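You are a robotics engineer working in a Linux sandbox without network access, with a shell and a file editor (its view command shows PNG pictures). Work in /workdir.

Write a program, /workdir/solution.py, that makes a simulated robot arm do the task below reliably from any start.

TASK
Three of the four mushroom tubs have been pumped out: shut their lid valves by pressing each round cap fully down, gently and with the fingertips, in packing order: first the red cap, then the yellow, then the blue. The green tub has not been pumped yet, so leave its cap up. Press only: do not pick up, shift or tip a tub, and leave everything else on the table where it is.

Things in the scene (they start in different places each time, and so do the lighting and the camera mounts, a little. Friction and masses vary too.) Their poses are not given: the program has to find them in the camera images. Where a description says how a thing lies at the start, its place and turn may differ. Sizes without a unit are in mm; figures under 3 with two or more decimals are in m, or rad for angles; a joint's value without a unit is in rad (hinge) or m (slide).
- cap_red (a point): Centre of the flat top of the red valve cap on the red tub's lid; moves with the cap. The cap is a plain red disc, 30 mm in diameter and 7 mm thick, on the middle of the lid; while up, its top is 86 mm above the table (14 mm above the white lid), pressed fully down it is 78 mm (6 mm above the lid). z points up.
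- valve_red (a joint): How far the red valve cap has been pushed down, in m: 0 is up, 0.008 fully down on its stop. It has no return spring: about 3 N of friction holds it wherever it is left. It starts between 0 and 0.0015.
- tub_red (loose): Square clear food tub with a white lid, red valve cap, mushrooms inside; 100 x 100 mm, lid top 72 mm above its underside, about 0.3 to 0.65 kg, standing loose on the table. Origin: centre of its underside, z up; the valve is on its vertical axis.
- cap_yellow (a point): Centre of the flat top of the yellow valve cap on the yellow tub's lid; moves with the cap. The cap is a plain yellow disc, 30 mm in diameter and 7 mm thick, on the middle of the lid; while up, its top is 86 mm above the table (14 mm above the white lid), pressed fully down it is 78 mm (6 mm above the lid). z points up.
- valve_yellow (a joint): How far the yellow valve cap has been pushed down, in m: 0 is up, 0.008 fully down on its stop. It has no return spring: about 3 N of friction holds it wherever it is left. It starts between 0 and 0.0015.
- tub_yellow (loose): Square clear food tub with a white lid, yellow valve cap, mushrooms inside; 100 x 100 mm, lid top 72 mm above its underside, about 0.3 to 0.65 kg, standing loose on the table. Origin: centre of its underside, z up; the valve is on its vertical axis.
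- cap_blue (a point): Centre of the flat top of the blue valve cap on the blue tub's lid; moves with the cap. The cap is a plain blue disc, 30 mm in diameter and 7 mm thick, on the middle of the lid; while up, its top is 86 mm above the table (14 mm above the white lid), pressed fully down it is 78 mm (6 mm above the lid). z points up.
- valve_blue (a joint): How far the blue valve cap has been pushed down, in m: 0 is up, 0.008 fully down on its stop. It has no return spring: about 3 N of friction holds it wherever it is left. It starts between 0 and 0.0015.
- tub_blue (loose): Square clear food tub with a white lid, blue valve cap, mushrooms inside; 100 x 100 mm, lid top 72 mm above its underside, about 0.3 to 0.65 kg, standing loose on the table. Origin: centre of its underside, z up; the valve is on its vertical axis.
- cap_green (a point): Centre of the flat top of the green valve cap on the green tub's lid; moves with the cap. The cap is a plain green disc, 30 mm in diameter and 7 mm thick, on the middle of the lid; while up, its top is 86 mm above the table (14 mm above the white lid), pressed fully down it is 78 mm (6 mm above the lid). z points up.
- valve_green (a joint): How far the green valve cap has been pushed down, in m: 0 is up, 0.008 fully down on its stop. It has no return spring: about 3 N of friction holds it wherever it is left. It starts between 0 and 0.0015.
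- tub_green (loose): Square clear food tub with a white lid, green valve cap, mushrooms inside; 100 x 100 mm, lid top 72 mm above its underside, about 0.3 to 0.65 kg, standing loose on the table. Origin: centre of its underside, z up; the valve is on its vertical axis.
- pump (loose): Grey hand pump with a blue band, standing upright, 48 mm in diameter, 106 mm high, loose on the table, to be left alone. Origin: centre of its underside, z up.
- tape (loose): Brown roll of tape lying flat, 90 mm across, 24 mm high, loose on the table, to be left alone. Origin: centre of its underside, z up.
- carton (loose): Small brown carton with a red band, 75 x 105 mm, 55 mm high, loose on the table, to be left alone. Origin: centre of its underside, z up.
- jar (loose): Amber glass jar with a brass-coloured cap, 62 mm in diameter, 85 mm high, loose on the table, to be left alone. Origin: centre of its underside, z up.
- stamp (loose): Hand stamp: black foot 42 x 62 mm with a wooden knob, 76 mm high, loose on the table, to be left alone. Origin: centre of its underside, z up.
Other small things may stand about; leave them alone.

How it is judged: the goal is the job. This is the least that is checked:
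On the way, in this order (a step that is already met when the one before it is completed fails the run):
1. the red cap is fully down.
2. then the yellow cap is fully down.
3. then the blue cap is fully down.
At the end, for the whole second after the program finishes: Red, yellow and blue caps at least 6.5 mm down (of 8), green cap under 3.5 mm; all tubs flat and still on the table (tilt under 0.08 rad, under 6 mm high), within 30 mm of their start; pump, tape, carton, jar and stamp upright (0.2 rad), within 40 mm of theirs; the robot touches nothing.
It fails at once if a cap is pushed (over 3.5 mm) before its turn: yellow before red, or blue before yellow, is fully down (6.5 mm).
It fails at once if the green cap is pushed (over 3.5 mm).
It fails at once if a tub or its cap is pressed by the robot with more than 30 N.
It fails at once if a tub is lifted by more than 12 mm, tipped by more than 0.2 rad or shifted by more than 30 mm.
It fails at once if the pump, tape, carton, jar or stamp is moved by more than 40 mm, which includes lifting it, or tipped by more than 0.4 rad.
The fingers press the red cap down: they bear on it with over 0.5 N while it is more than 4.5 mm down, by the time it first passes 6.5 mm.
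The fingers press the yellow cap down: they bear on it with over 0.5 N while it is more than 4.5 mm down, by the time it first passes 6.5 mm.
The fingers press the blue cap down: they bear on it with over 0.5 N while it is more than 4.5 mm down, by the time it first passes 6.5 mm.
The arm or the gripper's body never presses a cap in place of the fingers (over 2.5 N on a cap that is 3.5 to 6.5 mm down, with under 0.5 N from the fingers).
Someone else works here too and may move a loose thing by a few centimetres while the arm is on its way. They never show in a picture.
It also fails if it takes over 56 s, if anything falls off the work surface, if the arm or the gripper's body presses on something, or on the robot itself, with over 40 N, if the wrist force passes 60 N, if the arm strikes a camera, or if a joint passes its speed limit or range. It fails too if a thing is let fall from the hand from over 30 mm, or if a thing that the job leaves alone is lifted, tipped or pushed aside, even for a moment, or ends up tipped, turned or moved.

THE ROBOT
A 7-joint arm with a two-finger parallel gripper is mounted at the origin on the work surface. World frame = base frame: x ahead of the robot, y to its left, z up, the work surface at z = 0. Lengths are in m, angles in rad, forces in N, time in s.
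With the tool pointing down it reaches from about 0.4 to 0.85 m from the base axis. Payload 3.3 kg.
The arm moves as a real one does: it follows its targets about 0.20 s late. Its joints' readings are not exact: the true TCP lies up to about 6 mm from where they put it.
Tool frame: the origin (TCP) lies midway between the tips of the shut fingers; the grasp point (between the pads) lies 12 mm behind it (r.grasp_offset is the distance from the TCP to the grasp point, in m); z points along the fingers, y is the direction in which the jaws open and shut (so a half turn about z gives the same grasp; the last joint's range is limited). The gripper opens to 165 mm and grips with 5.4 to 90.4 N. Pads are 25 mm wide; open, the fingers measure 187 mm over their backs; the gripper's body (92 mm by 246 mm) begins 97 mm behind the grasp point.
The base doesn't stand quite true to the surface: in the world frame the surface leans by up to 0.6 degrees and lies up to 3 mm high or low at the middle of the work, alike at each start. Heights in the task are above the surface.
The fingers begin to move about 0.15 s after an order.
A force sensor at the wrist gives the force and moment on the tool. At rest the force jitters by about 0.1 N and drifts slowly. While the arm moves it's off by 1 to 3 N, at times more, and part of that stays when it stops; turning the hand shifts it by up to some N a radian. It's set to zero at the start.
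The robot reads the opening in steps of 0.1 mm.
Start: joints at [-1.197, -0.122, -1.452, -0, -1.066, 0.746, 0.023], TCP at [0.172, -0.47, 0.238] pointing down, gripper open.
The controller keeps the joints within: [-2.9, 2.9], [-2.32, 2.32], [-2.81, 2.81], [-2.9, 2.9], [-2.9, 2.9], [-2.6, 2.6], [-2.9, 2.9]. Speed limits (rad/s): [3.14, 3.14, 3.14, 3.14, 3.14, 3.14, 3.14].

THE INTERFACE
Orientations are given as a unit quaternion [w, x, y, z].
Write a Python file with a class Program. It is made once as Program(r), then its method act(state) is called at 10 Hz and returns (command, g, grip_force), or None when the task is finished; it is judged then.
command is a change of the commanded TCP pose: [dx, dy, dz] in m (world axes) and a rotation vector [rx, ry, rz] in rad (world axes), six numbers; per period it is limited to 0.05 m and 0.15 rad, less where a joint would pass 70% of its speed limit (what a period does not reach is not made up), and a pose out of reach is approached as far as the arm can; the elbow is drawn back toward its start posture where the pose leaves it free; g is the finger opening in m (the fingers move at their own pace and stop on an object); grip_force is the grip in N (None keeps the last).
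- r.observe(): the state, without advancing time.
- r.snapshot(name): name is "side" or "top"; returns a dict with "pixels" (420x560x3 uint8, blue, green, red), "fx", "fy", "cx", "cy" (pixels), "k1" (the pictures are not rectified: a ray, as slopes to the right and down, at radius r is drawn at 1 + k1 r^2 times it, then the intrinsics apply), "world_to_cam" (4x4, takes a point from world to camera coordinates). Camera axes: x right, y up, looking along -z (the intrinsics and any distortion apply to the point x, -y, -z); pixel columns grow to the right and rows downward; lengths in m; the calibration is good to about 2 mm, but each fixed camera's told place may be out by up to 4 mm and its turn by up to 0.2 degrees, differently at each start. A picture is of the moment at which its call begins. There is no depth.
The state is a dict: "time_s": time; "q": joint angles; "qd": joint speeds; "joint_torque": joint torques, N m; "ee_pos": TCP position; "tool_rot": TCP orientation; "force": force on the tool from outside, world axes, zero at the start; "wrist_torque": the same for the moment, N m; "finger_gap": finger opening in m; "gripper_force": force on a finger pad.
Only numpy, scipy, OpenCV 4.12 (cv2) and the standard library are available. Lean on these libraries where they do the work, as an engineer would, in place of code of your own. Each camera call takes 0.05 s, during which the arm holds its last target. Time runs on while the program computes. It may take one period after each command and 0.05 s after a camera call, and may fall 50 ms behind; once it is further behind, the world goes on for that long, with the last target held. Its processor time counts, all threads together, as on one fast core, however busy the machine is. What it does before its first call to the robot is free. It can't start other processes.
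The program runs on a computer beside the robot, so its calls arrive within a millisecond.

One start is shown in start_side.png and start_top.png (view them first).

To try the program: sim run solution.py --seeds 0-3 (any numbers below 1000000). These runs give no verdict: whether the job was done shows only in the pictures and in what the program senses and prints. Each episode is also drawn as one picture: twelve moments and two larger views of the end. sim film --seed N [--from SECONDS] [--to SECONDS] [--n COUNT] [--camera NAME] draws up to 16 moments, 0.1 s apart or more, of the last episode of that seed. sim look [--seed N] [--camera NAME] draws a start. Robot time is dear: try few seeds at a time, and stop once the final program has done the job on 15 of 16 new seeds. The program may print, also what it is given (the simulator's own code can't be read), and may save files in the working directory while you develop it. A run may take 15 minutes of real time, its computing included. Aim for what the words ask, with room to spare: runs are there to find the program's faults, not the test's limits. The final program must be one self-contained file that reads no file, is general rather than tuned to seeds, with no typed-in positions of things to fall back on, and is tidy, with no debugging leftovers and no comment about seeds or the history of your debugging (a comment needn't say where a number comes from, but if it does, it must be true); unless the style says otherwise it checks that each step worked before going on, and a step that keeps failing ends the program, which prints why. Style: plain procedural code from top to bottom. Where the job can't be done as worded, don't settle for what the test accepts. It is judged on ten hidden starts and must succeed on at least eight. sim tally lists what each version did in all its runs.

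View /workdir/start_side.png

View /workdir/start_top.png

```bash
cd /workdir; ls -la; sim --help; sim run --help; sim look --help; sim film --help; nproc
```

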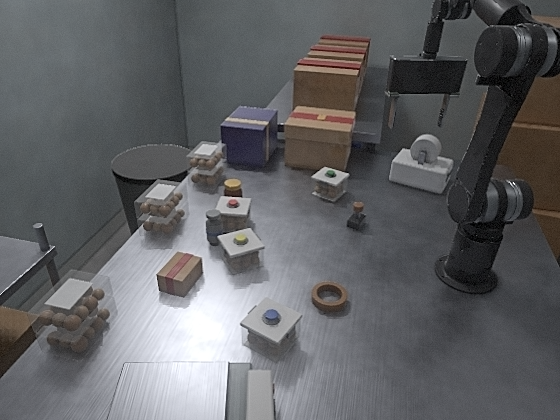

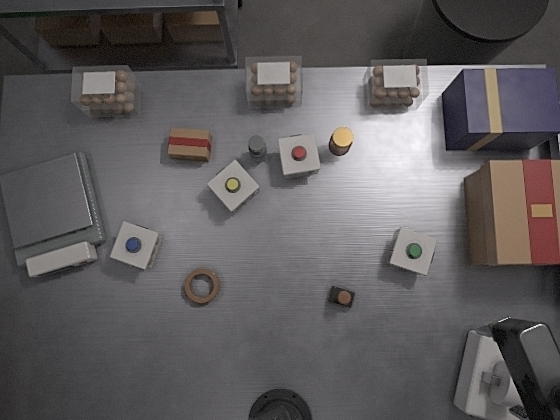

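```text
total 660
drwxr-xr-x  3 agent agent   4096 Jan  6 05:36 .
drwxr-xr-x 23 root  root    4096 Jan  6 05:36 ..
drwxr-xr-x  2 agent agent   4096 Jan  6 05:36 pics
-rw-r--r--  1 agent agent 347003 Jan  1  1970 start_side.png
-rw-r--r--  1 agent agent 314120 Jan  1  1970 start_top.png
usage: sim [-h] {run,look,film,tally} ...

positional arguments:
  {run,look,film,tally}

options:
  -h, --help            show this help message and exit
usage: sim run [-h] [--seeds SEEDS] [--film] program

positional arguments:
  program

options:
  -h, --help     show this help message and exit
  --seeds SEEDS
  --film
usage: sim look [-h] [--seed SEED] [--camera CAMERA]

options:
  -h, --help       show this help message and exit
  --seed SEED
  --camera CAMERA
usage: sim film [-h] [--seed SEED] [--from START] [--to STOP] [--n N]
                [--camera CAMERA]

options:
  -h, --help       show this help message and exit
  --seed SEED
  --from START
  --to STOP
  --n N
  --camera CAMERA
4
```

```bash
cd /workdir; ls -la . pics; sim tally; for s in 1 2 3; do sim look --seed $s; done; ls pics; python3 -c "import cv2,scipy;print(cv2.__version__)"
```

```text
.:
total 660
drwxr-xr-x  3 agent agent   4096 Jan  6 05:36 .
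drwxr-xr-x 23 root  root    4096 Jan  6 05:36 ..
drwxr-xr-x  2 agent agent   4096 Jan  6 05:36 pics
-rw-r--r--  1 agent agent 347003 Jan  1  1970 start_side.png
-rw-r--r--  1 agent agent 314120 Jan  1  1970 start_top.png

pics:
total 8
drwxr-xr-x 2 agent agent 4096 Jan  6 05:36 .
drwxr-xr-x 3 agent agent 4096 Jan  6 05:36 ..
no runs yet
picture: /workdir/pics/look_1.png
picture: /workdir/pics/look_2.png
picture: /workdir/pics/look_3.png
look_1.png
look_2.png
look_3.png
4.12.0
```

View /workdir/pics/look_1.png

View /workdir/pics/look_2.png

View /workdir/pics/look_3.png

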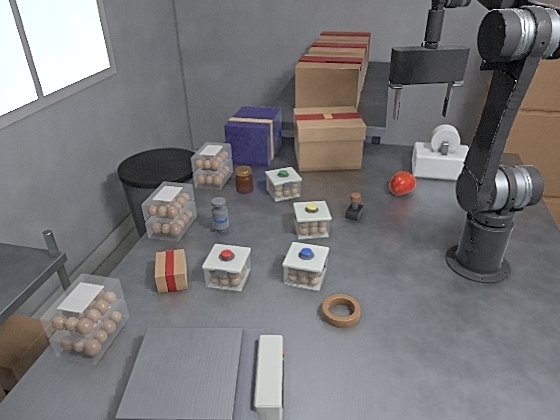

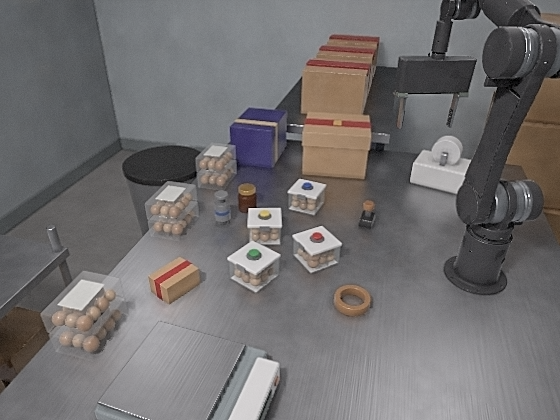

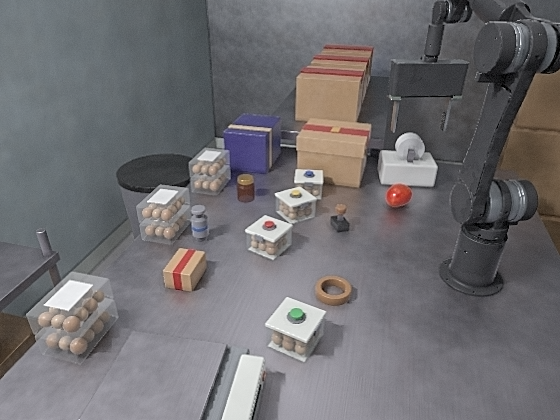

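```bash
cd /workdir; mkdir -p data; cat > grab.py <<'E'
import pickle, time, numpy as np
class Program:
    def __init__(s, r):
        s.r=r
    def act(s, st):
        d={n:s.r.snapshot(n) for n in ('top','side')}
        k=int(d['top']['pixels'].sum())
        pickle.dump(d,open(f'/workdir/data/s{k}.pkl','wb'))
        print(k)
        return None
E
cat > hover.py <<'E'
import pickle, numpy as np
from scipy.spatial.transform import Rotation as R
np.set_printoptions(precision=4,suppress=True,linewidth=200)
class Program:
    def __init__(s, r):
        s.r=r; s.g=s.run()
    def act(s, st):
        s.st=st
        return next(s.g,None)
    def run(s):
        print(s.st, s.r.grasp_offset)
        p=np.array(s.st['ee_pos'])
        for i,t in enumerate([[.3,-.35,.26],[.5,-.15,.2],[.55,0.05,.15],[.45,.3,.15]]):
            t=np.array(t); n=20
            for k in range(n):
                f=lambda u:u*u*(3-2*u)
                yield np.r_[(t-p)*(f((k+1)/n)-f(k/n)),0,0,0],0.0,20
            p=t
            for k in range(8):
                yield np.zeros(6),0.0,20
                print(round(s.st['time_s'],2),np.array(s.st['ee_pos'])-p,np.array(s.st['force']),s.st['finger_gap'])
            print(np.array(s.st['q']),np.array(s.st['tool_rot']))
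            d={n:s.r.snapshot(n) for n in ('top','side')}
            d['st']=s.st
            pickle.dump(d,open(f'/workdir/data/h{i}.pkl','wb'))
        for n in ('top','side'):
            print({k:v for k,v in d[n].items() if k!='pixels'}, np.linalg.inv(d[n]['world_to_cam']))
E
sim run hover.py --seeds 1; sim run grab.py --seeds 0-11
```

```text
seed 1: ran (12.9 s)
  peaks (forces smoothed over 0.04 s; joint_speed as a share of its limit): {'wrist_N': 1.42, 'joint_speed': 0.14}
  printed:
    {'time_s': 0.0, 'q': array([-1.1967, -0.1201, -1.4545,  0.    , -1.0671,  0.7483,  0.0235]), 'qd': array([-0.0024,  0.0005,  0.003 ,  0.0023,  0.0016,  0.0024,  0.0013]), 'joint_torque': array([  1.8656, -22.1358,  26.5333,  -1.5926,   2.5618,  -0.0135,   0.0102]), 'ee_pos': array([ 0.171 , -0.4673,  0.2359]), 'tool_rot': array([-0.0034,  0.573 ,  0.8196,  0.0023]), 'force': array([0., 0., 0.]), 'wrist_torque': array([ 0.0022, -0.005 ,  0.0015]), 'gripper_force': 0.0, 'finger_gap': 0.16524899999999998} 0.0115
    2.1 [-0.0011 -0.0037  0.0017] [0.3308 0.3659 0.0993] 0.000516
    2.2 [-0.     -0.0028  0.0021] [ 0.2224  0.1577 -0.4809] 0.000516
    2.3 [ 0.0004 -0.0025  0.0023] [ 0.3493  0.3188 -0.3073] 0.000516
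    2.4 [ 0.0006 -0.0024  0.0024] [-0.1586  0.1221 -0.0731] 0.000516
    2.5 [ 0.0007 -0.0023  0.0025] [-0.0202  0.2184 -0.2637] 0.000516
    2.6 [ 0.0007 -0.0023  0.0025] [-0.0801  0.1616 -0.5346] 0.000516
    2.7 [ 0.0008 -0.0022  0.0025] [-0.1729  0.3315 -0.2222] 0.000516
    2.8 [ 0.0008 -0.0022  0.0025] [-0.1099  0.2613 -0.3154] 0.000516
    [-0.839  -0.2066 -1.4745  0.     -1.1124  0.7613  0.3811] [-0.      0.5729  0.8196  0.    ]
    5.0 [-0.0023 -0.0048  0.0033] [ 0.0408 -0.1228  0.1604] 0.000516
    5.1 [-0.0005 -0.0033  0.0028] [ 0.2158  0.6618 -0.2802] 0.000516
    5.2 [ 0.0002 -0.0027  0.0027] [0.156  0.4308 0.1664] 0.000516
    5.3 [ 0.0005 -0.0025  0.0026] [0.1729 0.2269 0.2234] 0.000516
    5.4 [ 0.0007 -0.0024  0.0026] [0.0742 0.1696 0.2619] 0.000516
    5.5 [ 0.0007 -0.0023  0.0026] [0.1338 0.1465 0.2851] 0.000516
    5.6 [ 0.0008 -0.0022  0.0026] [-0.0542  0.3741  0.2625] 0.000516
    5.7 [ 0.0008 -0.0022  0.0025] [0.0911 0.2651 0.2033] 0.000516
    [-0.273  -0.0674 -1.4727  0.0003 -1.0274  0.709   0.9471] [-0.0001  0.5729  0.8196  0.0001]
    7.9 [-0.0001 -0.0051  0.003 ] [ 0.1343  0.304  -0.0283] 0.000516
    8.0 [ 0.0004 -0.0033  0.0028] [0.2489 0.2043 0.3819] 0.000516
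    8.1 [ 0.0006 -0.0026  0.0026] [ 0.1307 -0.0205  0.3596] 0.000516
    8.2 [ 0.0007 -0.0024  0.0026] [0.4064 0.2058 0.0944] 0.000516
    8.3 [ 0.0008 -0.0024  0.0026] [ 0.2107 -0.0246  0.3461] 0.000516
    8.4 [ 0.0008 -0.0023  0.0026] [ 0.3943 -0.0207  0.317 ] 0.000516
    8.5 [ 0.0008 -0.0023  0.0026] [0.5136 0.0395 0.3297] 0.000516
    8.6 [ 0.0008 -0.0023  0.0026] [0.1034 0.1676 0.1604] 0.000516
    [ 0.1074  0.0118 -1.4942  0.     -0.9748  0.6606  1.3275] [0.     0.5729 0.8196 0.    ]
    10.8 [ 0.002  -0.0058  0.0024] [-0.2732  0.7951 -0.0166] 0.000516
    10.9 [ 0.0013 -0.0038  0.0024] [0.4484 0.4303 0.3137] 0.000516
    11.0 [ 0.001  -0.0029  0.0024] [ 0.3051 -0.0786 -0.0866] 0.000516
    11.1 [ 0.0009 -0.0026  0.0025] [0.3682 0.1798 0.0479] 0.000516
    11.2 [ 0.0009 -0.0024  0.0025] [ 0.507   0.1552 -0.0858] 0.000516
    11.3 [ 0.0009 -0.0024  0.0025] [ 0.2778  0.161  -0.2782] 0.000516
    11.4 [ 0.0008 -0.0023  0.0025] [ 0.4752  0.0931 -0.0231] 0.000516
    11.5 [ 0.0008 -0.0022  0.0025] [ 0.4157  0.072  -0.179 ] 0.000516
    [ 0.6051 -0.0193 -1.5236  0.0002 -0.9866  0.6508  1.8252] [-0.0001  0.5729  0.8196  0.    ]
    {'fx': 453.8632924949556, 'fy': 453.8632924949556, 'cx': 279.2094074516086, 'cy': 208.6014715601907, 'k1': -0.03642441281889899, 'world_to_cam': array([[-0.02  , -0.9998, -0.006 ,  0.0107],
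           [ 0.9867, -0.0207,  0.1615, -0.5662],
           [-0.1616, -0.0027,  0.9869, -1.152 ],
           [ 0.    ,  0.    ,  0.    ,  1.    ]])} [[-0.02    0.9867 -0.1616  0.3728]
     [-0.9998 -0.0207 -0.0027 -0.0041]
     [-0.006   0.1615  0.9869  1.2284]
     [ 0.      0.      0.      1.    ]]
    {'fx': 435.7969119163874, 'fy': 435.7969119163874, 'cx': 277.0373325351575, 'cy': 216.70609993065568, 'k1': -0.03591902773212211, 'world_to_cam': array([[-0.9732, -0.2295, -0.0129,  0.5472],
           [ 0.113 , -0.5266,  0.8426, -0.1282],
           [-0.2002,  0.8185,  0.5385, -1.1873],
           [ 0.    ,  0.    ,  0.    ,  1.    ]])} [[-0.9732  0.113  -0.2002  0.3093]
     [-0.2295 -0.5266  0.8185  1.0299]
     [-0.0129  0.8426  0.5385  0.7544]
     [ 0.      0.      0.      1.    ]]
seed 1 drawn, picture: /workdir/pics/film_1_1.png
1 run
seed 0: ran (1.4 s)
  peaks (forces smoothed over 0.04 s; joint_speed as a share of its limit): {'wrist_N': 0.08, 'joint_speed': 0.0}
  printed:
    65878609
seed 1: ran (1.4 s)
  peaks (forces smoothed over 0.04 s; joint_speed as a share of its limit): {'wrist_N': 0.08, 'joint_speed': 0.0}
  printed:
    81273135
seed 2: ran (1.4 s)
  peaks (forces smoothed over 0.04 s; joint_speed as a share of its limit): {'wrist_N': 0.08, 'joint_speed': 0.0}
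  printed:
    74122060
seed 3: ran (1.4 s)
  peaks (forces smoothed over 0.04 s; joint_speed as a share of its limit): {'wrist_N': 0.08, 'joint_speed': 0.0}
  printed:
    75457042
seed 4: ran (1.4 s)
  peaks (forces smoothed over 0.04 s; joint_speed as a share of its limit): {'wrist_N': 0.08, 'joint_speed': 0.0}
  printed:
    74655347
seed 5: ran (1.4 s)
  peaks (forces smoothed over 0.04 s; joint_speed as a share of its limit): {'wrist_N': 0.08, 'joint_speed': 0.0}
  printed:
    65949017
seed 6: ran (1.4 s)
  peaks (forces smoothed over 0.04 s; joint_speed as a share of its limit): {'wrist_N': 0.08, 'joint_speed': 0.0}
  printed:
    70303641
seed 7: ran (1.4 s)
  peaks (forces smoothed over 0.04 s; joint_speed as a share of its limit): {'wrist_N': 0.08, 'joint_speed': 0.0}
  printed:
    73127598
seed 8: ran (1.4 s)
  peaks (forces smoothed over 0.04 s; joint_speed as a share of its limit): {'wrist_N': 0.08, 'joint_speed': 0.0}
  printed:
    71869067
seed 9: ran (1.4 s)
  peaks (forces smoothed over 0.04 s; joint_speed as a share of its limit): {'wrist_N': 0.08, 'joint_speed': 0.0}
  printed:
    75359526
seed 10: ran (1.4 s)
  peaks (forces smoothed over 0.04 s; joint_speed as a share of its limit): {'wrist_N': 0.08, 'joint_speed': 0.0}
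  printed:
    73055295
seed 11: ran (1.4 s)
  peaks (forces smoothed over 0.04 s; joint_speed as a share of its limit): {'wrist_N': 0.08, 'joint_speed': 0.0}
  printed:
    82068883
12 run
```

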